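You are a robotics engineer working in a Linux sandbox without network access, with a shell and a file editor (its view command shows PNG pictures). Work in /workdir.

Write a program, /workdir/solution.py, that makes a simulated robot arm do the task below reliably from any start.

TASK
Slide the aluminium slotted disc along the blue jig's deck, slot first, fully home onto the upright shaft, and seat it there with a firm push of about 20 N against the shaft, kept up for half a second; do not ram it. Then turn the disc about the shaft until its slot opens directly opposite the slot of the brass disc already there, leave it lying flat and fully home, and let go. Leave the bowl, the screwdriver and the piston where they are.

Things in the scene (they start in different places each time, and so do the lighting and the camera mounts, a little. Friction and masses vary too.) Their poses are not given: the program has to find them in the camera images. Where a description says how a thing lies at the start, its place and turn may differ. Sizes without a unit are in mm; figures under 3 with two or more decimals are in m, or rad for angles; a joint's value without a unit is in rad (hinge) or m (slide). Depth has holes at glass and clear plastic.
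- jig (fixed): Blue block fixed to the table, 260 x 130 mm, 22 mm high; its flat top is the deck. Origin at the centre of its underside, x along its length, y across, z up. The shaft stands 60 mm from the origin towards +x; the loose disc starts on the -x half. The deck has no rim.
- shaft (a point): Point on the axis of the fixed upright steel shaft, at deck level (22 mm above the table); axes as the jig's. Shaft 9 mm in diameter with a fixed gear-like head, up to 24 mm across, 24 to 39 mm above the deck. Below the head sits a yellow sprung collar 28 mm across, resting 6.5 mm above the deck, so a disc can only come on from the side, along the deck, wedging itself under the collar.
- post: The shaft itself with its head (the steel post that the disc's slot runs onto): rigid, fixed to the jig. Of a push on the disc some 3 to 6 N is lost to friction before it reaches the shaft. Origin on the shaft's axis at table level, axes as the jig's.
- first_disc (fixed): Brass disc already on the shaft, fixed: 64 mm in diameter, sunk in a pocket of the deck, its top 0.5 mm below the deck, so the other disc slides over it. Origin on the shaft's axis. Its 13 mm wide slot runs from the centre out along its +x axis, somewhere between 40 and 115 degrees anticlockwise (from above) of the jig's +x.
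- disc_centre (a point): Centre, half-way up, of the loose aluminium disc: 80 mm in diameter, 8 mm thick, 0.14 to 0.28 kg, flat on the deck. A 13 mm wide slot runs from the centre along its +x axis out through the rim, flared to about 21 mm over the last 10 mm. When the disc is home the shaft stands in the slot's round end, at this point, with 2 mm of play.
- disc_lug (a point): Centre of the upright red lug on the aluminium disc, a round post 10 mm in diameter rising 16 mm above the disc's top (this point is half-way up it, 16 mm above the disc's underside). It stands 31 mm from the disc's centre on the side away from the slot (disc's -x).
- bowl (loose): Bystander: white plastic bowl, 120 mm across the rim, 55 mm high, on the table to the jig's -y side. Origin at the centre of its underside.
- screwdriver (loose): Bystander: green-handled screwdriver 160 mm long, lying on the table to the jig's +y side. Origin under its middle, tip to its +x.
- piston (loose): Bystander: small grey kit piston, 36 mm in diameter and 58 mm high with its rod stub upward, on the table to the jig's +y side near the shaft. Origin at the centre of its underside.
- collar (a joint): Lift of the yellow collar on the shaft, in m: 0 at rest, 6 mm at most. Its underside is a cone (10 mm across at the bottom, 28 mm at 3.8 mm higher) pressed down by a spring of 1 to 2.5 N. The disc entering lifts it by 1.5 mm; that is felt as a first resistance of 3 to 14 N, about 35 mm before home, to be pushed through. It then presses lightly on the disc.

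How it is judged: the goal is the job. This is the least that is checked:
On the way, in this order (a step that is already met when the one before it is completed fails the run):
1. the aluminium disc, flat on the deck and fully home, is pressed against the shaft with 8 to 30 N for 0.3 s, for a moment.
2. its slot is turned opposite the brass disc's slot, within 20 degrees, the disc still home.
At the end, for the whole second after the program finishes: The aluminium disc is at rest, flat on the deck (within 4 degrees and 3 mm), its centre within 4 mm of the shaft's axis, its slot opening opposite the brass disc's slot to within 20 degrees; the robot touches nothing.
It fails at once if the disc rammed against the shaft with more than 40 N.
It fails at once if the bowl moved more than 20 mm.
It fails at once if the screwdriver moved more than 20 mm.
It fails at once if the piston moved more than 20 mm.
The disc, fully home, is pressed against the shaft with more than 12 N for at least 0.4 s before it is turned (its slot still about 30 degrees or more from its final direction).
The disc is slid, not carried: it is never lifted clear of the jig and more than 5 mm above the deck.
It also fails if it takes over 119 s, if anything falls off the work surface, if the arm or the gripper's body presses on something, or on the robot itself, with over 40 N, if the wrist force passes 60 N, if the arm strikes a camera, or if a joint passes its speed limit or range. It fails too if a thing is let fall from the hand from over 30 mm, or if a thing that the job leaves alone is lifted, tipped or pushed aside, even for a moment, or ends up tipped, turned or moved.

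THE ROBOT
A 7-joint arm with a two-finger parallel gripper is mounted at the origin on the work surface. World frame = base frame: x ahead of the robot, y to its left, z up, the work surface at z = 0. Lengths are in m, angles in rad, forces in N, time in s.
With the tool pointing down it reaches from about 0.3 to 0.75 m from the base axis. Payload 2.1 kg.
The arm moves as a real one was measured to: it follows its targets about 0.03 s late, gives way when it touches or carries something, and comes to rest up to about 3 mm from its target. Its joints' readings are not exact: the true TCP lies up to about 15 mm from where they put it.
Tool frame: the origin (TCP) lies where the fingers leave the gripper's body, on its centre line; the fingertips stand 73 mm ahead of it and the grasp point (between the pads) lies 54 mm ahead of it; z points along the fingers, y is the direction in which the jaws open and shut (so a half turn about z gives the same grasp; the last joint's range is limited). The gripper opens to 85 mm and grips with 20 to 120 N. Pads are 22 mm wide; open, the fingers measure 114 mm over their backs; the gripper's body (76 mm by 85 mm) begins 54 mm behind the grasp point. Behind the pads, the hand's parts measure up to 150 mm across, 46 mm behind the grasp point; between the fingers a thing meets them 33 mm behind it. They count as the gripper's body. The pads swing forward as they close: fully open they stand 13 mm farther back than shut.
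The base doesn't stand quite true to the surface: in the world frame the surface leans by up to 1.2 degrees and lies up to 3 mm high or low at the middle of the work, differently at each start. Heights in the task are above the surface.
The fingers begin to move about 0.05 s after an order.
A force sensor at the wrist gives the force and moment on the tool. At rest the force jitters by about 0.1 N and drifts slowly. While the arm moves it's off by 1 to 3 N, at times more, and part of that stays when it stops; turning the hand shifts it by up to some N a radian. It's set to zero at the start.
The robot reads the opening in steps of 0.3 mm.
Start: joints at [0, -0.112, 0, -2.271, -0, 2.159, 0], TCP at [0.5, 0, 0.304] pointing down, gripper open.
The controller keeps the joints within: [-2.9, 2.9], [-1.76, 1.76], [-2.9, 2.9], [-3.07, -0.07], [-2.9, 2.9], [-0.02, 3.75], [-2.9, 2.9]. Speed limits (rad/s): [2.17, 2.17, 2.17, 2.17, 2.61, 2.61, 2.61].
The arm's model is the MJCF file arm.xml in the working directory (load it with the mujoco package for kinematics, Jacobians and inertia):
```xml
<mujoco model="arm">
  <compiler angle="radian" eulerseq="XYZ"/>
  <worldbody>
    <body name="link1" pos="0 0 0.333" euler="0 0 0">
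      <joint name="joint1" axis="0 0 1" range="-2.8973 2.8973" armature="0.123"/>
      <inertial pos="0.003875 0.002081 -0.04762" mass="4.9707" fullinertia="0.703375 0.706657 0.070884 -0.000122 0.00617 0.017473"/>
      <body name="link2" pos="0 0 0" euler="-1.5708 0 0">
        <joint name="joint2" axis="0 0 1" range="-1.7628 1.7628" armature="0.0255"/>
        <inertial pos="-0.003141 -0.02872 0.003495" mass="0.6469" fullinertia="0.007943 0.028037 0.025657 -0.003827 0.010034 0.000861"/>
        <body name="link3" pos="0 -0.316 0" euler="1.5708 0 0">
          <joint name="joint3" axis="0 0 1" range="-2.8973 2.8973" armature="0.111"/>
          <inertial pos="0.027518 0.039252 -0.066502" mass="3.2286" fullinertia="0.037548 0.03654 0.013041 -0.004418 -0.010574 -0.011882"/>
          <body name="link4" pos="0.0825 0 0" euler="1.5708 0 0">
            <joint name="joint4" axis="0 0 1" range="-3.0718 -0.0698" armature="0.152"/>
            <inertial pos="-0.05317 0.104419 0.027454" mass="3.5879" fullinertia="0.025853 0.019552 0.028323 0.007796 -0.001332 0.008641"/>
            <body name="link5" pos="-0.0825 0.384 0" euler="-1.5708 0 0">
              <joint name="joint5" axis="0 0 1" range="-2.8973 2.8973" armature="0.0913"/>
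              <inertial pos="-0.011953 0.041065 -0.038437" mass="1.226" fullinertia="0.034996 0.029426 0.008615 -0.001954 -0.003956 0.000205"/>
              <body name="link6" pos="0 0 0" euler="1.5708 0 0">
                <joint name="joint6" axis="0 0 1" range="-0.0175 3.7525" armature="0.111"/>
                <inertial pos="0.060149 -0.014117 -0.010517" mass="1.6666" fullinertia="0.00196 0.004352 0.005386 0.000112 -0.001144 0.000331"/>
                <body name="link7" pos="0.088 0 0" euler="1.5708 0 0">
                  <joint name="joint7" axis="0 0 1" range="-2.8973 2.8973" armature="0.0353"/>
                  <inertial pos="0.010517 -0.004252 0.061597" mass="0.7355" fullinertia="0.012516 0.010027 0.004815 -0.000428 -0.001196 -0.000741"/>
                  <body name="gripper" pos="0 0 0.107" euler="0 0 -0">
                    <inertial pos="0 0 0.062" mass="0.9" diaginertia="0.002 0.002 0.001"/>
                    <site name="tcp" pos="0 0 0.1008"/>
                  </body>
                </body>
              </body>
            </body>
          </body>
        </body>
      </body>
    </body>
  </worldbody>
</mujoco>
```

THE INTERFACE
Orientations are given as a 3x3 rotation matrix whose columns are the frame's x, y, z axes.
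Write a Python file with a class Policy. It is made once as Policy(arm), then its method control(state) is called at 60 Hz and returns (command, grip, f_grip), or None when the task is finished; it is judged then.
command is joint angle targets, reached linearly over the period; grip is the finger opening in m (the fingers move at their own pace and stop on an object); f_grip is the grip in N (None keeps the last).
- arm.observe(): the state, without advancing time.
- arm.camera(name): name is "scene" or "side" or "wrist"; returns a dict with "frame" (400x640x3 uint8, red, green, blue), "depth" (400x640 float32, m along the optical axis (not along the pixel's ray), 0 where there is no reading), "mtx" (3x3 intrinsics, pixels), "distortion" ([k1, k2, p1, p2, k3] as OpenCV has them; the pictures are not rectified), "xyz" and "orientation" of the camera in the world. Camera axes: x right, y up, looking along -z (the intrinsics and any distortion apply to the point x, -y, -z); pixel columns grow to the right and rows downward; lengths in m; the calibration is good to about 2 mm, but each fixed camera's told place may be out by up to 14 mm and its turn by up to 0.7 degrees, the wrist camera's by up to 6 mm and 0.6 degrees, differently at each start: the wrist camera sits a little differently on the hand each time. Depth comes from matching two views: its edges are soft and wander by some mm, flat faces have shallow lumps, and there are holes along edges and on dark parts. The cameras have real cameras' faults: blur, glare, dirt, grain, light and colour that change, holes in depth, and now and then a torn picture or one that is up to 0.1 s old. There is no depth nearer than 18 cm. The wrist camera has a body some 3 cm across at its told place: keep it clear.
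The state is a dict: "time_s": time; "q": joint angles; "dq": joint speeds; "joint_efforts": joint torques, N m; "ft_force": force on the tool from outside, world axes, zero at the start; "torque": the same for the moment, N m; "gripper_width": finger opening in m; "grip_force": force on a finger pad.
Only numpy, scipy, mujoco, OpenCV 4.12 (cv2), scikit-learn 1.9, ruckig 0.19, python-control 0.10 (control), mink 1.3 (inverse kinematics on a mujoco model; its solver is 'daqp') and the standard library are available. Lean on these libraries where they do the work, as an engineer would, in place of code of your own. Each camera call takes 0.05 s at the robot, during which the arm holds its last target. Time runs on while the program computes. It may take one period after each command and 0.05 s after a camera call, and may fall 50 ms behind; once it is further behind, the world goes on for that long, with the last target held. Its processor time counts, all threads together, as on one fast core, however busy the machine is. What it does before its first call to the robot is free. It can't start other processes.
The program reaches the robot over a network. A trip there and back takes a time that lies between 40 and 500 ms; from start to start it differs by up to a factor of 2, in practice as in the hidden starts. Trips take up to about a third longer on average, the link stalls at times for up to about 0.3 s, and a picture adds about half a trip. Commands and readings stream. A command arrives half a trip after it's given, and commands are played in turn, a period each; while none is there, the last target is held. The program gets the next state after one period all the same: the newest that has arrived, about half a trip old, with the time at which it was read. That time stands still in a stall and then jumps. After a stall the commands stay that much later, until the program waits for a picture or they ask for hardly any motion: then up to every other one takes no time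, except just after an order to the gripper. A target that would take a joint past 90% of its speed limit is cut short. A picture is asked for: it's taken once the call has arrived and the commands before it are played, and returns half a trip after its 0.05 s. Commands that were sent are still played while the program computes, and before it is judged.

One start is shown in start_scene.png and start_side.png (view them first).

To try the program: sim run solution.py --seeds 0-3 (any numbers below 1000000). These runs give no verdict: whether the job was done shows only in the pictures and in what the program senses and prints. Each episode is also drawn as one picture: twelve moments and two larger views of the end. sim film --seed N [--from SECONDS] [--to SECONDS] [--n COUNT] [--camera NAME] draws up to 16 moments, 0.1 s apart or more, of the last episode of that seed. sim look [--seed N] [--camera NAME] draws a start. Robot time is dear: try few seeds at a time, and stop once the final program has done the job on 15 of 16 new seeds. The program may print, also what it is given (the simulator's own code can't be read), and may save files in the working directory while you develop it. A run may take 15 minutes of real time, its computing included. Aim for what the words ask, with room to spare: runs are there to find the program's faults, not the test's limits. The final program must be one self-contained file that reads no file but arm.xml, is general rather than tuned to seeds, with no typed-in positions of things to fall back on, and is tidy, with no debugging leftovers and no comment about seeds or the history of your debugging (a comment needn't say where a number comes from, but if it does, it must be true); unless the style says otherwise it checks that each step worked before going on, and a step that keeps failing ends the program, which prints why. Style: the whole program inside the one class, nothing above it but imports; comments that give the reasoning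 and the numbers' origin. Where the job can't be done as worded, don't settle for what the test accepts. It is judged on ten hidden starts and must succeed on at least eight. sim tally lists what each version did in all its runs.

View /workdir/start_scene.png

View /workdir/start_side.png

```bash
cd /workdir; ls -la; sim --help; sim run --help; nproc; python -c "import matplotlib; print(matplotlib.__version__)"
```

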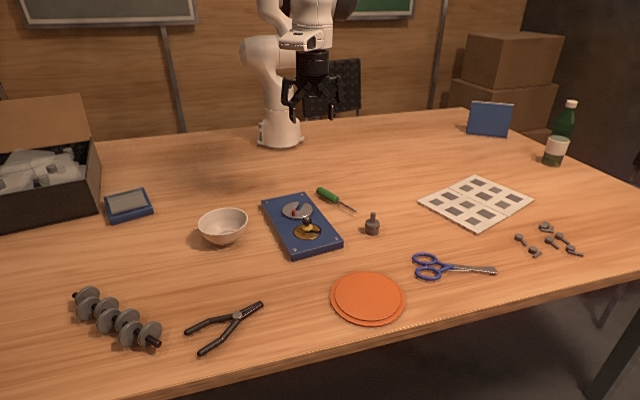

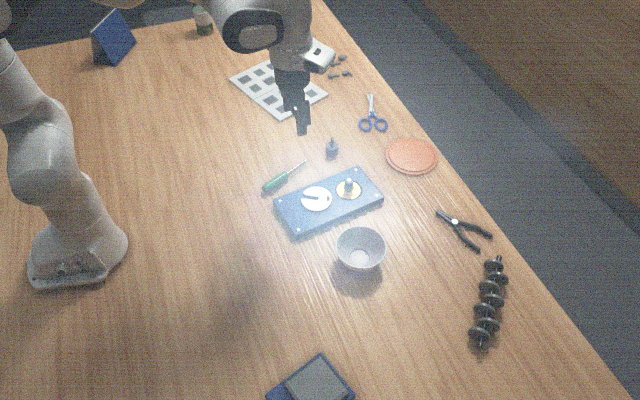

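```text
total 884
drwxr-xr-x  3 agent agent   4096 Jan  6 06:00 .
drwxr-xr-x 23 root  root    4096 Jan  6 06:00 ..
-rw-r--r--  1 agent agent   2533 Jan  1  1970 arm.xml
drwxr-xr-x  2 agent agent   4096 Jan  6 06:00 pics
-rw-r--r--  1 agent agent 333295 Jan  1  1970 start_scene.png
-rw-r--r--  1 agent agent 551299 Jan  1  1970 start_side.png
usage: sim [-h] {run,look,film,tally} ...

positional arguments:
  {run,look,film,tally}

options:
  -h, --help            show this help message and exit
usage: sim run [-h] [--seeds SEEDS] [--film] program

positional arguments:
  program

options:
  -h, --help     show this help message and exit
  --seeds SEEDS
  --film
4
3.11.2
```

```bash
cd /workdir; sim look --help; sim film --help; sim look --seed 0 --camera wrist; sim look --seed 1 --camera wrist; ls pics; sim tally
```

```text
usage: sim look [-h] [--seed SEED] [--camera CAMERA]

options:
  -h, --help       show this help message and exit
  --seed SEED
  --camera CAMERA
usage: sim film [-h] [--seed SEED] [--from START] [--to STOP] [--n N]
                [--camera CAMERA]

options:
  -h, --help       show this help message and exit
  --seed SEED
  --from START
  --to STOP
  --n N
  --camera CAMERA
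picture: /workdir/pics/look_1.png
picture: /workdir/pics/look_2.png
look_1.png
look_2.png
no runs yet
```

View /workdir/pics/look_1.png

View /workdir/pics/look_2.png

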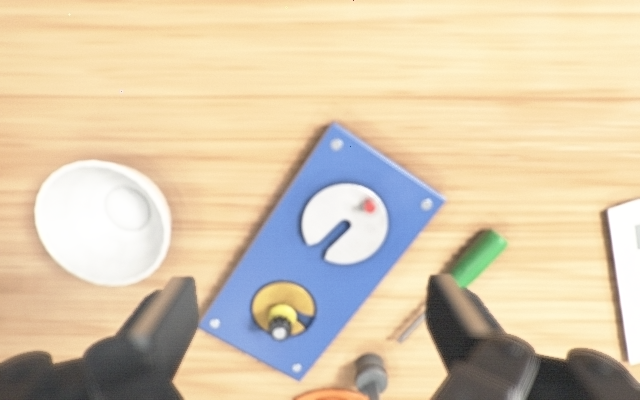

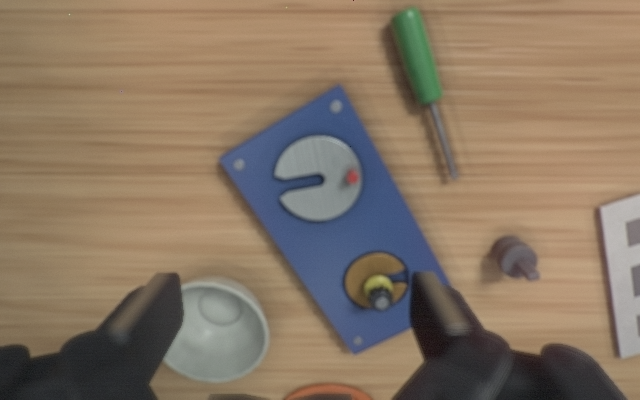

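```bash
mkdir -p /workdir/dev && cd /workdir && cat > dev/probe.py <<'E'
import numpy as np, mujoco, pickle, time, os
from scipy.spatial.transform import Rotation as Rot
class Policy:
    def __init__(s, arm):
        s.arm=arm; s.m=mujoco.MjModel.from_xml_path('arm.xml'); s.d=mujoco.MjData(s.m); s.g=s.run(); s.log=[]; s.pics=[]; s.w=0.085
    def fk(s,q):
        s.d.qpos[:]=q; mujoco.mj_kinematics(s.m,s.d); mujoco.mj_comPos(s.m,s.d)
        return s.d.site_xpos[0].copy(), s.d.site_xmat[0].reshape(3,3).copy()
    def ik(s,p,R):
        q=s.q.copy(); J=np.zeros((6,7))
        for i in range(4):
            a,B=s.fk(q); mujoco.mj_jacSite(s.m,s.d,J[:3],J[3:],0)
            q+=np.linalg.pinv(J)@np.r_[p-a,Rot.from_matrix(R@B.T).as_rotvec()]
        return q
    def move(s,p,yaw,T):
        p0,R0=s.fk(s.q); y0=s.yaw; n=int(T*60)
        for i in range(1,n+1):
            u=i/n; u=u**3*(10-15*u+6*u*u)
            s.q=s.ik(p0+u*(np.array(p)-p0),Rot.from_euler('z',y0+u*(yaw-y0)).as_matrix()@s.R0); yield
        s.yaw=yaw
        for i in range(50): yield
    def pic(s,n):
        c=s.arm.camera(n); st=s.arm.observe(); s.pics.append((n,c,st,s.q.copy()))
        print(n,c['xyz'].round(4) if hasattr(c['xyz'],'round') else c['xyz'],st['time_s'])
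    def run(s):
        s.q=np.array(s.st['q']); s.yaw=0; p,s.R0=s.fk(s.q); print(p,s.R0)
        for n in('wrist','scene','side'): s.pic(n)
        yield from s.move([.55,0,.25],0,1.5); s.pic('wrist')
        yield from s.move([.53,0,.22],1.5,2); s.pic('wrist')
        s.w=0.01
        yield from s.move([.53,0,.22],-1.5,3); s.pic('wrist')
        yield from s.move([.53,0,.17],0,2); s.pic('wrist')
        k=len([f for f in os.listdir('dev') if f.startswith('probe_')])
        pickle.dump((s.pics,s.log),open(f'dev/probe_{int(time.time()*1000)%10**8}.pkl','wb'))
    def control(s,st):
        s.st=st
        try: next(s.g)
        except StopIteration: return None
        s.log.append((st,s.q.copy()))
        return s.q,s.w,40
E
sim run dev/probe.py --seeds 0-1; ls dev pics
```

```text
seed 0: ran (16.13 s)
  peaks (forces smoothed over 0.04 s; joint_speed as a share of its limit): {'wrist_N': 0.49, 'joint_speed': 0.71}
  printed:
    [ 4.99204799e-01 -5.66201297e-07  3.03332195e-01] [[ 9.99998391e-01  2.16063731e-05 -1.79377225e-03]
     [ 2.15559627e-05 -9.99999999e-01 -2.81223293e-05]
     [-1.79377285e-03  2.80836176e-05 -9.99998391e-01]]
    wrist [0.4269 0.0047 0.3741] 0.3
    scene [ 1.3425 -0.2399  0.5471] 0.725
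    side [ 0.2702 -0.8156  0.9807] 1.1667
    wrist [0.4766 0.0047 0.3205] 3.925
    wrist [ 0.5205 -0.0716  0.2902] 7.1917
    wrist [0.5299 0.0721 0.2903] 11.45
    wrist [0.4573 0.0051 0.2412] 14.7167
seed 1: ran (15.95 s, 0.05 s of it while the program computed)
  peaks (forces smoothed over 0.04 s; joint_speed as a share of its limit): {'wrist_N': 0.48, 'joint_speed': 0.71}
  printed:
    [ 4.99204504e-01 -1.02246679e-06  3.03331062e-01] [[ 9.99998391e-01  2.58074973e-05 -1.79353000e-03]
     [ 2.57594236e-05 -9.99999999e-01 -2.68270570e-05]
     [-1.79353069e-03  2.67808135e-05 -9.99998391e-01]]
    wrist [0.4269 0.0047 0.3741] 0.275
    scene [ 1.3388 -0.2101  0.5275] 0.675
    side [ 0.3029 -0.8069  0.989 ] 1.0583
    wrist [0.4766 0.0047 0.3205] 3.7917
    wrist [ 0.5205 -0.0716  0.2902] 7.0167
    wrist [0.5299 0.0721 0.2903] 11.2583
    wrist [0.4573 0.0051 0.2412] 14.4917
seed 0 drawn, picture: /workdir/pics/film_2_0.png
seed 1 drawn, picture: /workdir/pics/film_2_1.png
2 run
dev:
probe.py
probe_15344581.pkl
probe_15345585.pkl

pics:
film_2_0.png
film_2_1.png
look_1.png
look_2.png
```

```bash
cd /workdir && cat > dev/v.py <<'E'
import pickle,glob,numpy as np,cv2,sys
sys.path.insert(0,'dev')
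from probe import Policy
P=Policy(None)
np.set_printoptions(precision=4,suppress=True)
rows=[]
for f in sorted(glob.glob('dev/probe_*.pkl')):
    pics,log=pickle.load(open(f,'rb'))
    ims=[]
    for n,c,st,q in pics:
        if n!='wrist': continue
        p,R=P.fk(st['q'])
        print(R.T@(np.array(c['xyz'])-p),(R.T@np.array(c['orientation'])).ravel(),p-P.fk(q)[0],st['q']-q,st['ft_force'],st['gripper_width'])
        d=cv2.applyColorMap(np.clip((c['depth']-np.median(c['depth'][c['depth']>0])+.07)/.1*255,0,255).astype('u1'),cv2.COLORMAP_JET)
        ims.append(np.vstack([c['frame'][...,::-1],d]))
    print(c['mtx'],c['distortion'],c.keys())
    cv2.imwrite(f[:-4]+'.png',np.hstack(ims[2:]))
E
python dev/v.py
```

View /workdir/dev/probe_15344581.png

View /workdir/dev/probe_15345585.png

View /workdir/pics/film_2_0.png

```text
[-0.0724 -0.0047 -0.0706] [-0.001  -0.9583 -0.2856 -1.      0.0009  0.0003 -0.      0.2856 -0.9584] [-0. -0. -0.] [-0.  0. -0.  0. -0. -0.  0.] [-0.0302 -0.0419 -0.1311] 0.085466
[-0.0724 -0.0047 -0.0706] [-0.001  -0.9583 -0.2856 -1.      0.0009  0.0003 -0.      0.2856 -0.9584] [-0.0012 -0.     -0.0004] [-0.     -0.0019 -0.     -0.0033  0.     -0.0006 -0.    ] [-0.0359  0.2815 -0.1018] 0.0849
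[-0.0724 -0.0047 -0.0706] [-0.001  -0.9584 -0.2856 -1.      0.0009  0.0003 -0.      0.2856 -0.9584] [ 0.0002  0.0001 -0.0006] [ 0.0046  0.0027 -0.0042  0.0026 -0.0005 -0.003   0.0015] [0.2549 1.9144 0.077 ] 0.0849
[-0.0724 -0.0047 -0.0706] [-0.001  -0.9583 -0.2856 -1.      0.0009  0.0003 -0.      0.2856 -0.9583] [ 0.0005 -0.0004 -0.0005] [-0.0058  0.0025  0.0052  0.0024 -0.001  -0.0013 -0.0025] [-1.4776  0.182   0.0129] 0.009905
[-0.0724 -0.0047 -0.0706] [-0.001  -0.9584 -0.2856 -1.      0.0009  0.0003 -0.      0.2856 -0.9584] [-0.0006  0.0003  0.0003] [ 0.0045 -0.0011 -0.004   0.0002  0.0029 -0.004  -0.0004] [0.1847 0.0854 0.2542] 0.009905
[[389.92   0.   318.7 ]
 [  0.   389.38 199.3 ]
 [  0.     0.     1.  ]] [-0.0542  0.0625  0.0002  0.0003 -0.0209] dict_keys(['frame', 'depth', 'mtx', 'distortion', 'xyz', 'orientation'])
[-0.0724 -0.0047 -0.0706] [-0.001  -0.9584 -0.2856 -1.      0.0009  0.0003 -0.      0.2856 -0.9584] [ 0. -0.  0.] [ 0.  0. -0.  0. -0.  0. -0.] [-0.0289 -0.0198 -0.0673] 0.085466
[-0.0724 -0.0047 -0.0706] [-0.001  -0.9584 -0.2856 -1.      0.0009  0.0003 -0.      0.2856 -0.9584] [-0.0012 -0.     -0.0004] [ 0.     -0.002  -0.     -0.0033  0.     -0.0006 -0.    ] [-0.0763  0.0615 -0.1139] 0.0849
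[-0.0724 -0.0047 -0.0706] [-0.001  -0.9584 -0.2856 -1.      0.0009  0.0003 -0.      0.2856 -0.9584] [ 0.0002  0.0001 -0.0006] [ 0.0046  0.0027 -0.0042  0.0026 -0.0005 -0.0031  0.0015] [-2.1222 -1.1941 -0.1008] 0.0849
[-0.0724 -0.0047 -0.0706] [-0.001  -0.9583 -0.2856 -1.      0.0009  0.0003 -0.      0.2856 -0.9583] [ 0.0005 -0.0003 -0.0004] [-0.0058  0.0025  0.0052  0.0024 -0.001  -0.0013 -0.0025] [ 1.4554 -2.0261  0.0206] 0.009905
[-0.0724 -0.0047 -0.0706] [-0.001  -0.9584 -0.2856 -1.      0.0009  0.0003 -0.      0.2856 -0.9584] [-0.0006  0.0003  0.0003] [ 0.0045 -0.0011 -0.004   0.0002  0.0029 -0.004  -0.0004] [-0.0151 -0.0821  0.097 ] 0.009905
[[389.92   0.   318.7 ]
 [  0.   389.38 199.3 ]
 [  0.     0.     1.  ]] [-0.0542  0.0625  0.0002  0.0003 -0.0209] dict_keys(['frame', 'depth', 'mtx', 'distortion', 'xyz', 'orientation'])
```

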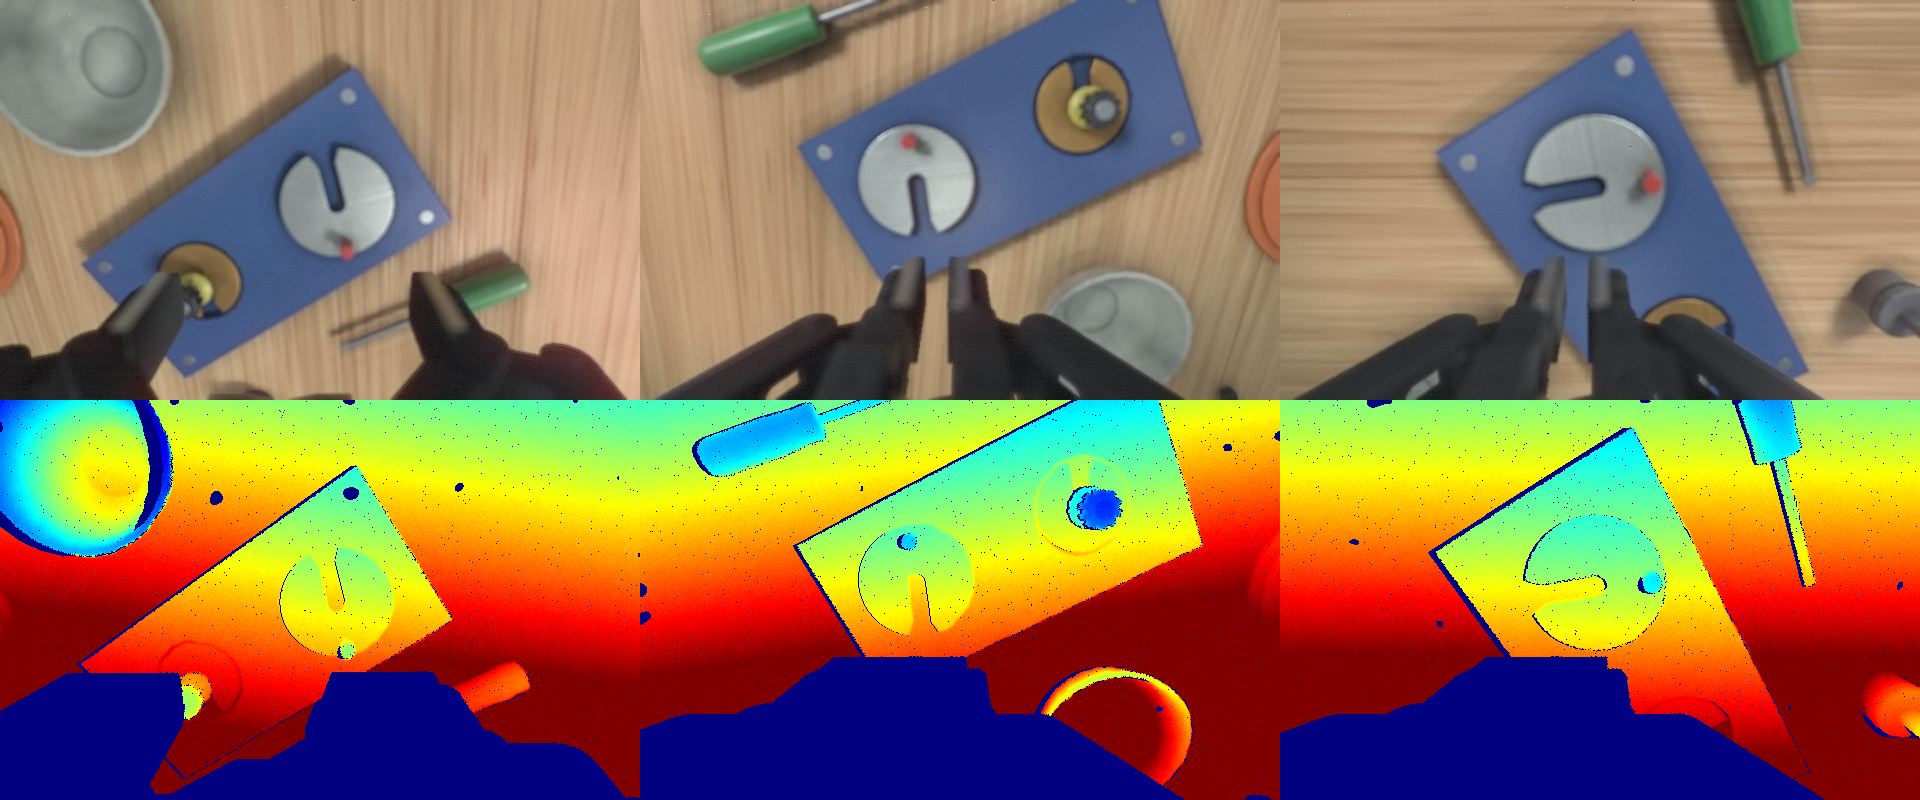

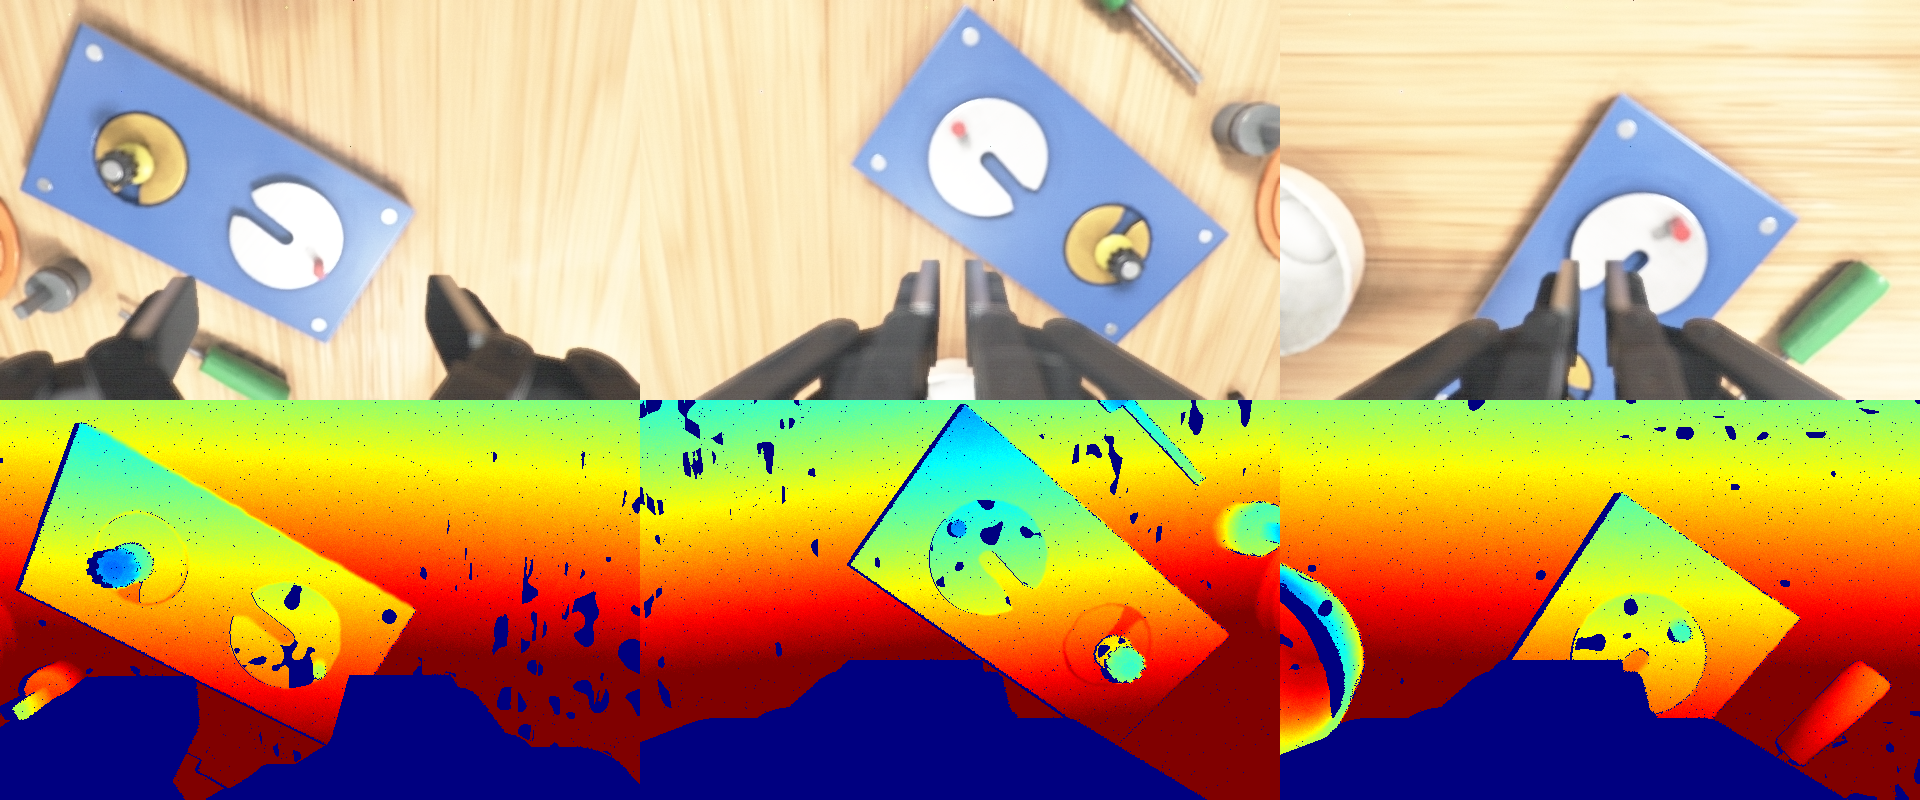

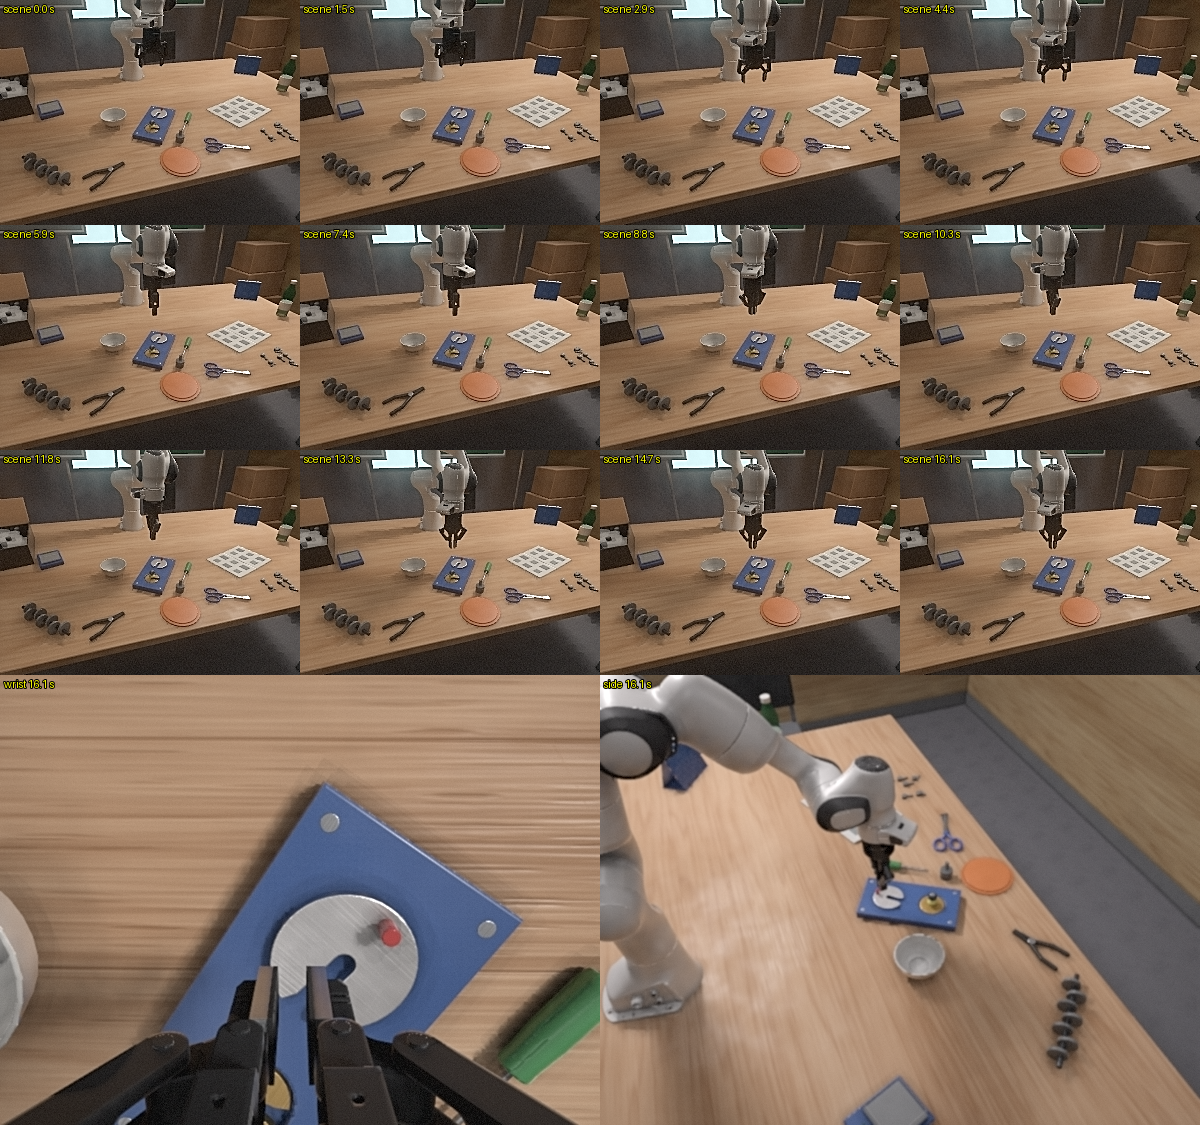

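```bash
cd /workdir && cat > dev/k.py <<'E'
import pickle,glob,numpy as np,sys,mujoco
import matplotlib; matplotlib.use('Agg'); import matplotlib.pyplot as plt
sys.path.insert(0,'dev')
from probe import Policy
P=Policy(None)
np.set_printoptions(precision=4,suppress=True,linewidth=150)
f=sorted(glob.glob('dev/probe_*.pkl'))[0]
pics,log=pickle.load(open(f,'rb'))
t=np.array([s['time_s'] for s,_ in log]);q=np.array([s['q'] for s,_ in log]);c=np.array([x for _,x in log]);e=np.array([s['joint_efforts'] for s,_ in log]);F=np.array([s['ft_force'] for s,_ in log]);M=np.array([s['torque'] for s,_ in log])
g=[]
for x in q:
    P.d.qpos[:]=x;mujoco.mj_forward(P.m,P.d);g.append(P.d.qfrc_bias.copy())
fig,a=plt.subplots(6,1,figsize=(16,16))
a[0].plot(np.diff(t));a[1].plot(c-q);a[1].set_ylim(-.02,.02);a[1].legend(range(1,8));a[2].plot(e-g);a[3].plot(F);a[4].plot(M);a[5].plot(c[:,6]);a[5].plot(q[:,6])
for x in a:x.grid()
plt.tight_layout();plt.savefig('dev/k.png',dpi=80)
for k in range(0,25): print(k,np.abs(c[:len(c)-k,6]-q[k:,6]).mean())
E
python dev/k.py
```

View /workdir/dev/k.png

```text
0 0.13861834402945994
1 0.13042257976734306
2 0.12220368631214318
3 0.11396153112463421
4 0.10569602050892404
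5 0.09740706918254285
6 0.08909455807737302
7 0.08075839560064536
8 0.07239848525330608
9 0.06401473451330868
10 0.05560702386625548
11 0.04717527753385186
12 0.03871934884422682
13 0.030239180221112365
14 0.0217346631632349
15 0.013206106780159084
16 0.00477034458076698
17 0.004745058266477687
18 0.013277600186183361
19 0.021896809036338526
20 0.030548433872076026
21 0.03922675935765793
22 0.047930855291489265
23 0.056660438886078746
24 0.06541565934320487
```

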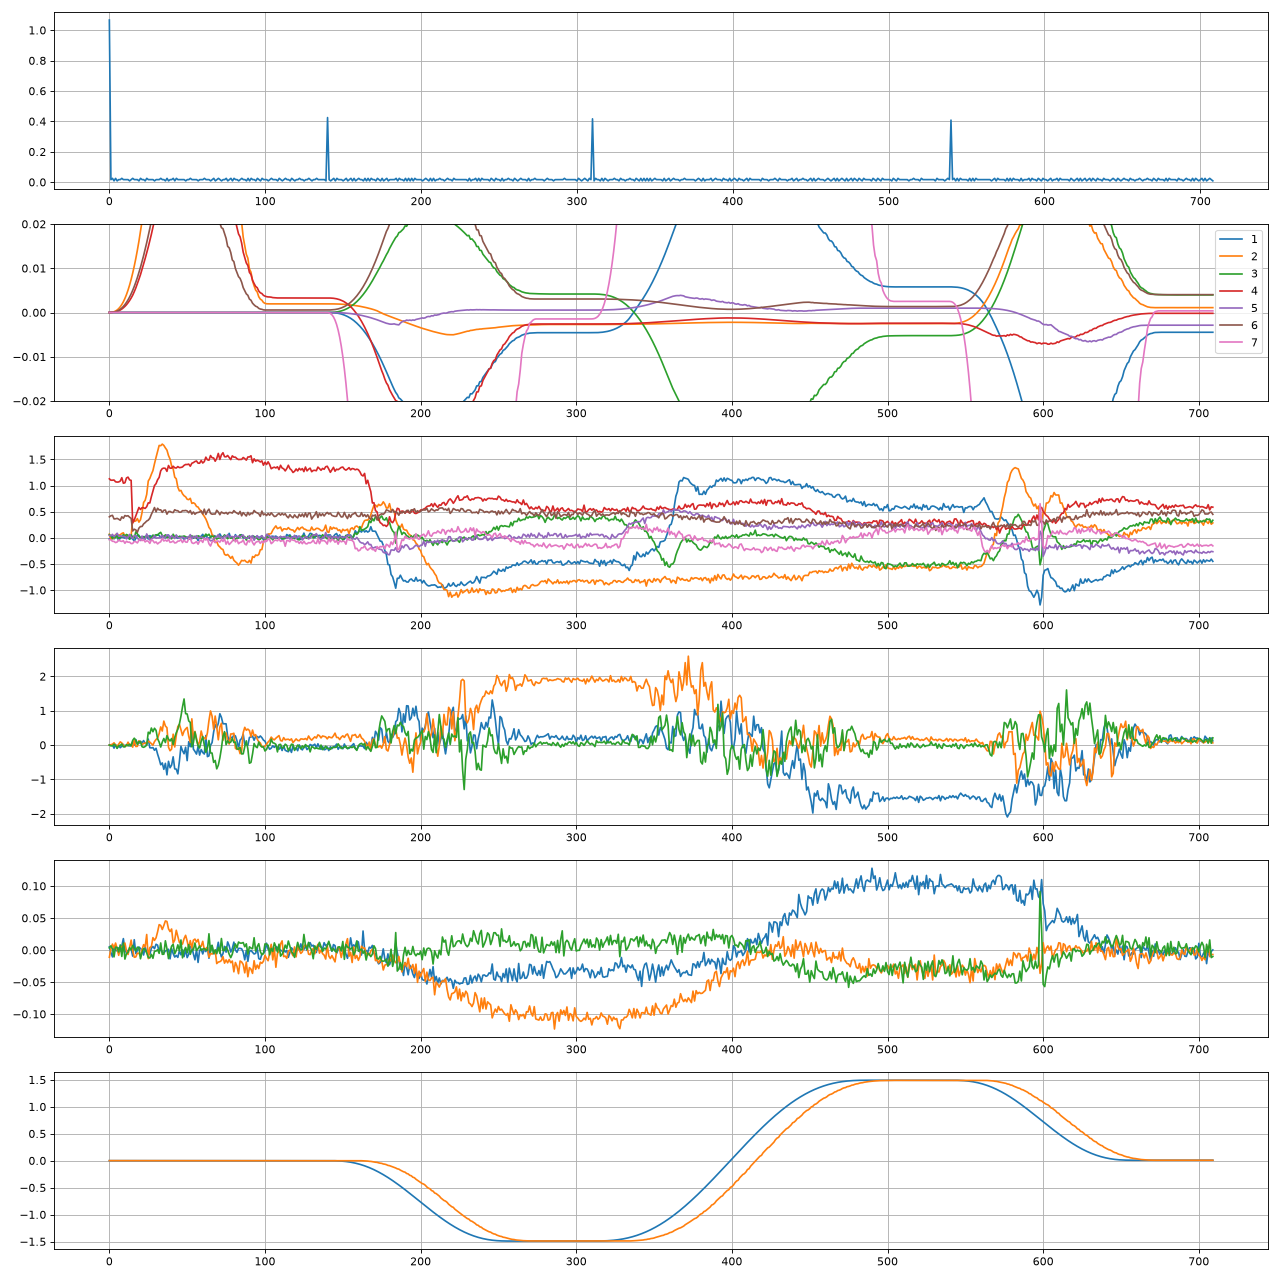

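```bash
cd /workdir && cat > solution.py <<'E'
import cv2
import mujoco
import numpy as np
from scipy.optimize import least_squares
from scipy.spatial.transform import Rotation


class Policy:
    """Slide the slotted disc onto the shaft, seat it, and turn it opposite the brass disc.

    The disc is always handled by its lug, with the jaws closing across the slot's line: only
    that way do the fingers clear the collar when the disc is home. The job takes three grasps
    (aim, slide and seat, turn), with a look through the wrist camera before and after each.

    Poses are 4x4 matrices in the frame the joint readings give. The "deck" frame has its origin
    on the shaft's axis at deck level and the jig's axes; the disc's pose in it is (x, y, angle).
    The steps are generators that yield once per control period.
    """

    DT = 1 / 60

    # Sizes from the task description (m).
    JIG_LENGTH, JIG_WIDTH, JIG_HEIGHT, SHAFT_X = 0.260, 0.130, 0.022, 0.060
    DISC_RADIUS, DISC_THICK, SLOT_HALF, PLAY = 0.040, 0.008, 0.0065, 0.002
    LUG_RADIUS, LUG_MID = 0.031, 0.016
    TIP = 0.073
    OPEN = 0.085

    #CONTROL

    # ------------------------------------------------------------------ geometry

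    @staticmethod
    def pose(xyz=(0, 0, 0), rotvec=(0, 0, 0)):
        T = np.eye(4)
        T[:3, :3], T[:3, 3] = Rotation.from_rotvec(rotvec).as_matrix(), xyz
        return T

    def planar(self, x, y, angle, z=0.0):
        return self.pose((x, y, z), (0, 0, angle))

    @staticmethod
    def apply(T, points):
        return np.asarray(points) @ T[:3, :3].T + T[:3, 3]

    @staticmethod
    def difference(A, B):
        """Shift and rotation vector, in world axes, that take pose B to pose A."""
        turn = Rotation.from_matrix(A[:3, :3] @ B[:3, :3].T).as_rotvec()
        return np.r_[A[:3, 3] - B[:3, 3], turn]

    @staticmethod
    def wrap(angle):
        return (angle + np.pi) % (2 * np.pi) - np.pi

    # ------------------------------------------------------------------ vision

    def read_picture(self, shot):
        """Camera pose, a coarse point cloud and colour maps of one wrist picture."""
        told = np.eye(4)
        told[:3, :3] = np.asarray(shot["orientation"]) @ np.diag([1, -1, -1])  # OpenCV's axes
        told[:3, 3] = shot["xyz"]
        K, lens = np.asarray(shot["mtx"], float), np.asarray(shot["distortion"], float)
        depth = shot["depth"][::3, ::3]
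        if self.rays is None:
            v, u = 3.0 * np.indices(depth.shape)
            xy = cv2.undistortPoints(np.dstack([u, v]).reshape(-1, 1, 2), K, lens)
            self.rays = np.dstack([xy.reshape(*depth.shape, 2), np.ones(depth.shape)])
        # Colours are taken as shares of the brightness, so shade and exposure matter little.
        r, g, b = cv2.split(cv2.GaussianBlur(shot["frame"].astype(np.float32), (0, 0), 0.8))
        total = r + g + b + 30
        # The fingers are too near to have depth: large holes mark what they hide.
        holes = (shot["depth"] == 0).astype(np.uint8)
        hidden = cv2.dilate(cv2.erode(holes, np.ones((31, 31))), np.ones((37, 37))) > 0
        blue = (b - r) / total
        camera = told @ self.mount
        return dict(told=told, camera=camera, K=K, lens=lens, has_depth=depth > 0,
                    cloud=self.apply(camera, self.rays * depth[..., None]),
                    cloud_blue=((b - np.maximum(r, g)) / total)[::3, ::3] > 0.05,
                    blue=np.where(hidden, np.float32(np.nan), blue),
                    red=(r - g - np.abs(g - b)) / total)

    def sample(self, view, channel, frame, points):
        """A colour map's values at points (rows x columns x 3) of a frame; NaN where unseen."""
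        p = self.apply(np.linalg.inv(view["camera"]) @ frame, points)
        x, y = p[..., 0] / p[..., 2], p[..., 1] / p[..., 2]
        (k1, k2, p1, p2, k3), K, r2 = view["lens"], view["K"], x * x + y * y
        radial = np.where(r2 < 1.2, 1 + r2 * (k1 + r2 * (k2 + r2 * k3)), 1)
        u = K[0, 0] * (x * radial + 2 * p1 * x * y + p2 * (r2 + 2 * x * x)) + K[0, 2]
        v = K[1, 1] * (y * radial + 2 * p2 * x * y + p1 * (r2 + 2 * y * y)) + K[1, 2]
        return cv2.remap(view[channel], u.astype(np.float32), v.astype(np.float32),
                         cv2.INTER_LINEAR, borderMode=cv2.BORDER_CONSTANT, borderValue=np.nan)

    @staticmethod
    def mean_seen(values):
        """Mean of each row, leaving out what was not seen."""
        return np.nansum(values, axis=1) / np.maximum(np.isfinite(values).sum(axis=1), 1)

    def rough_deck(self, view):
        """The deck frame to a centimetre or two, from the largest blue patch at deck height."""
        cloud = view["cloud"]
        mask = view["cloud_blue"] & view["has_depth"] & (abs(cloud[..., 2] - self.JIG_HEIGHT) < 0.03)
        joined = cv2.morphologyEx(mask.astype(np.uint8), cv2.MORPH_CLOSE, np.ones((3, 3)))
        count, labels, stats, _ = cv2.connectedComponentsWithStats(joined)
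        if count < 2 or stats[1:, cv2.CC_STAT_AREA].max() < 500:
            raise LookupError("no blue jig in view")
        points = cloud[mask & (labels == 1 + stats[1:, cv2.CC_STAT_AREA].argmax())]
        centre, (a, b), angle = cv2.minAreaRect(points[:, :2].astype(np.float32))
        deck = self.planar(*centre, np.radians(angle + 90 * (b > a)), np.median(points[:, 2]))
        # The shaft's end is the one with the brass disc, the least blue thing on the deck.
        around = np.linspace(0, 2 * np.pi, 60)
        ring = 0.023 * np.c_[np.cos(around), np.sin(around), 0 * around]
        ends = np.array([ring + (side * self.SHAFT_X, 0, 0) for side in (1, -1)])
        ahead, behind = self.mean_seen(self.sample(view, "blue", deck, ends))
        return deck @ self.planar(0, 0, np.pi * (behind < ahead)) @ self.planar(self.SHAFT_X, 0, 0)

    def fit_plane(self, view, deck):
        """Lay the deck frame onto the depth of the blue pixels inside the jig's outline."""
        p = self.apply(np.linalg.inv(deck), view["cloud"][view["cloud_blue"] & view["has_depth"]])
        p = p[(abs(p[:, 0] + self.SHAFT_X) < self.JIG_LENGTH / 2 - 0.005)
              & (abs(p[:, 1]) < self.JIG_WIDTH / 2 - 0.005) & (abs(p[:, 2]) < 0.015)]
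        if len(p) < 400:
            raise LookupError("too little depth on the deck")
        A, keep = np.c_[p[:, :2], np.ones(len(p))], slice(None)
        for _ in range(4):
            plane = np.linalg.lstsq(A[keep], p[keep, 2], rcond=None)[0]
            miss = abs(A @ plane - p[:, 2])
            keep = miss < 4 * np.median(miss)
        return deck @ self.pose((0, 0, plane[2]), (plane[1], -plane[0], 0))

    def fit_outline(self, view, frame, points, normals, reaches, height=0.0):
        """Shift and turn a frame in its plane until an outline lies on the edge of the blue.

        The normals point to the blue side. For a part of some height, the edge seen is the foot
        of the walls that face the camera and the top of the others.
        """
        for reach in reaches:
            eye = self.apply(np.linalg.inv(frame), view["camera"][:3, 3])
            facing = np.sum((eye[:2] - points) * normals, axis=1) > 0
            along = np.arange(-reach - 0.001, reach + 0.0011, 0.00025)
            lines = np.empty((len(points), len(along), 3))
            lines[..., :2] = points[:, None] + along[:, None] * normals[:, None]
            lines[..., 2] = np.where(facing, 0, height)[:, None]
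            blue = self.sample(view, "blue", frame, lines)
            seen = np.isfinite(blue).all(axis=1)
            if seen.mean() < 0.3:
                raise LookupError("an outline is mostly out of view")
            rise = blue[seen, 8:] - blue[seen, :-8]
            offset = along[4:-4][rise.argmax(axis=1)]
            clear = rise.max(axis=1) > 0.03
            p, n = points[seen], normals[seen]
            A = np.c_[n, p[:, 0] * n[:, 1] - p[:, 1] * n[:, 0]]
            weight = clear.astype(float)
            for scale in np.geomspace(reach, 0.0007, 6):
                step = np.linalg.lstsq(A * weight[:, None], offset * weight, rcond=None)[0]
                miss = A @ step - offset
                weight = clear / (1 + (miss / scale) ** 2)
            frame = frame @ self.planar(*step)
        if np.mean(clear & (abs(miss) < 0.002)) < 0.7:
            raise LookupError("an outline does not match the picture")
        return frame

    def find_deck(self, view, deck):
        """Refine the deck frame: height and lean from depth, the rest from the jig's edges."""
        half = np.array([self.JIG_LENGTH, self.JIG_WIDTH]) / 2
        points, normals = [], []
        for inward in np.array([(1, 0), (-1, 0), (0, 1), (0, -1)]):
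            for s in np.linspace(-0.92, 0.92, 40):
                points.append((s * inward[::-1] - inward) * half - (self.SHAFT_X, 0))
                normals.append(inward)
        for reaches in ((0.020, 0.008), (0.004, 0.003)):
            deck = self.fit_plane(view, deck)
            deck = self.fit_outline(view, deck, np.array(points), np.array(normals), reaches)
        return deck

    def find_disc(self, view, deck):
        """The disc's pose: find the lug, swing the disc about it, then fit rim and slot."""
        x, y = np.meshgrid(np.arange(-self.JIG_LENGTH / 2, self.JIG_LENGTH / 2, 0.001) - self.SHAFT_X,
                           np.arange(-self.JIG_WIDTH / 2, self.JIG_WIDTH / 2, 0.001))
        grid = np.dstack([x, y, np.full(x.shape, self.LUG_MID)])
        red = cv2.GaussianBlur(np.nan_to_num(self.sample(view, "red", deck, grid)), (0, 0), 3)
        if red.max() < 0.04:
            raise LookupError("no red lug on the deck")
        lug = grid.reshape(-1, 3)[red.argmax(), :2]

        around = np.radians(np.arange(22, 339, 4))  # the rim, less the slot's mouth
        outward = np.c_[np.cos(around), np.sin(around)]
        points, normals = [self.DISC_RADIUS * outward], [outward]
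        for side in (1, -1):  # the slot's straight part, beyond the collar's 14 mm
            points.append(np.c_[np.linspace(0.015, 0.029, 15), np.full(15, side * self.SLOT_HALF)])
            normals.append(np.tile((0, -side), (15, 1)))
        points, normals = np.vstack(points), np.vstack(normals)

        guesses = [self.planar(*lug, angle) @ self.planar(self.LUG_RADIUS, 0, 0)
                   for angle in np.radians(np.arange(0, 360, 4))]
        outside, inside = (self.sample(view, "blue", deck, np.array(
            [self.apply(guess, np.c_[points + d * normals, np.full(len(points), self.DISC_THICK)])
             for guess in guesses])) for d in (0.004, -0.004))
        best = guesses[np.nansum(np.clip(outside - inside, -0.15, 0.15), axis=1).argmax()]
        frame = self.fit_outline(view, deck @ best, points, normals, (0.005, 0.003, 0.003),
                                 self.DISC_THICK)
        disc = np.linalg.inv(deck) @ frame
        if np.linalg.norm(self.apply(disc, (-self.LUG_RADIUS, 0, 0))[:2] - lug) > 0.005:
            raise LookupError("the disc's outline and its lug disagree")
        return np.array([disc[0, 3], disc[1, 3], np.arctan2(disc[1, 0], disc[0, 0])])

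    def find_brass_slot(self, view, deck):
        """Direction of the brass disc's slot: where the blue pocket shows through the brass."""
        angles = np.radians(np.arange(25, 131))  # the stated 40 to 115 degrees, and 15 to spare
        r, t = np.meshgrid(np.linspace(0.021, 0.029, 5), np.linspace(-1, 1, 13) * self.SLOT_HALF)
        strip = np.c_[r.ravel(), t.ravel(), np.zeros(r.size)]
        strips = np.array([self.apply(self.planar(0, 0, angle), strip) for angle in angles])
        blue = self.mean_seen(self.sample(view, "blue", deck, strips))
        if np.ptp(blue) < 0.08:
            raise LookupError("the brass disc's slot does not show")
        return np.average(angles, weights=np.maximum(blue - blue.max() + 0.3 * np.ptp(blue), 0))
E
cat > dev/t.py <<'E'
import pickle,glob,numpy as np,cv2,sys,time
sys.path.insert(0,'.')
from solution import Policy
np.set_printoptions(precision=2,suppress=True,linewidth=150)
rows=[]
for f in sorted(glob.glob('dev/probe_*.pkl')):
    P=Policy.__new__(Policy);P.rays=None;P.mount=np.eye(4)
    pics,log=pickle.load(open(f,'rb'));deck=None;ims=[]
    for n,c,st,q in pics:
        if n!='wrist': continue
        t=time.process_time()
        v=P.read_picture(c)
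        try:
            r=P.rough_deck(v) if deck is None else deck
            deck=P.find_deck(v,r); d=P.find_disc(v,deck)
            try:b=np.degrees(P.find_brass_slot(v,deck))
            except LookupError: b=None
            print(P.difference(r,np.eye(4))[[0,1,2]]*1000,P.difference(deck,np.eye(4))*[1e3,1e3,1e3,57.3,57.3,57.3],d*[1e3,1e3,57.3],b,time.process_time()-t)
        except LookupError as e: print(e); continue
        x,y=np.meshgrid(np.arange(-.2,.08,.0005),np.arange(.075,-.075,-.0005))
        for i in range(3): v[i]=c['frame'][...,2-i].astype('f4')
        im=np.nan_to_num(np.dstack([P.sample(v,i,deck,np.dstack([x,y,0*x])) for i in range(3)])).astype('u1').copy()
        px=lambda a,b:(int(round((a+.2)*2000)),int(round((.075-b)*2000)))
        cv2.rectangle(im,px(-.19,.065),px(.07,-.065),(0,0,255));cv2.circle(im,px(0,0),64,(0,255,0))
        cv2.circle(im,px(*d[:2]),80,(0,255,0));cv2.line(im,px(*d[:2]),px(d[0]+.04*np.cos(d[2]),d[1]+.04*np.sin(d[2])),(0,255,0))
        if b: cv2.line(im,px(0,0),px(.04*np.cos(b/57.3),.04*np.sin(b/57.3)),(0,0,255))
        ims.append(im)
    ims+=[0*im]*(5-len(ims));rows.append(np.vstack(ims))
cv2.imwrite('dev/t.png',np.hstack(rows))
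E
python dev/t.py
```

View /workdir/dev/t.png

```text
[609.04  55.23  17.81] [622.75  63.39  14.53   0.65   2.15  30.6 ] [-126.55    6.56 -108.44] 52.99999999999999 0.07248155800000022
[622.75  63.39  14.53] [623.96  63.37  15.72   0.73   2.1   30.56] [-127.52    6.84 -107.37] 75.59826411306283 0.05261598199999984
[623.96  63.37  15.72] [625.52  69.97  15.64   1.04   2.07  30.63] [-127.56    7.07 -108.16] 71.28812273799541 0.04750052199999999
[625.52  69.97  15.64] [616.16  63.5   14.74   0.75   2.46  30.48] [-126.81    6.14 -110.98] 72.5358167386328 0.048883684999999844
[616.16  63.5   14.74] [624.64  62.61  15.43   0.69   2.13  30.49] [-127.31    6.15 -107.28] 69.54867403130453 0.08219415900000016
[655.72 -32.22  19.04] [652.06 -33.06  16.91   0.13   1.45 -33.41] [-116.58   -0.33  -10.17] 81.63137554250311 0.07930240300000069
[652.06 -33.06  16.91] [653.46 -33.41  18.24   0.12   1.43 -33.48] [-117.64   -0.66   -9.67] 92.38180805979412 0.06326399300000052
[653.46 -33.41  18.24] [649.78 -30.35  18.38   0.81   1.25 -33.51] [-118.33   -1.6    -7.7 ] 92.87556617231736 0.07043380300000024
[649.78 -30.35  18.38] [651.33 -37.55  16.48   0.2    2.12 -33.43] [-117.62   -2.22  -11.03] 96.75846168287556 0.06231353700000053
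[651.33 -37.55  16.48] [654.21 -33.84  18.49   0.     1.37 -33.67] [-116.8    -0.97  -16.  ] None 0.07017633600000028
```

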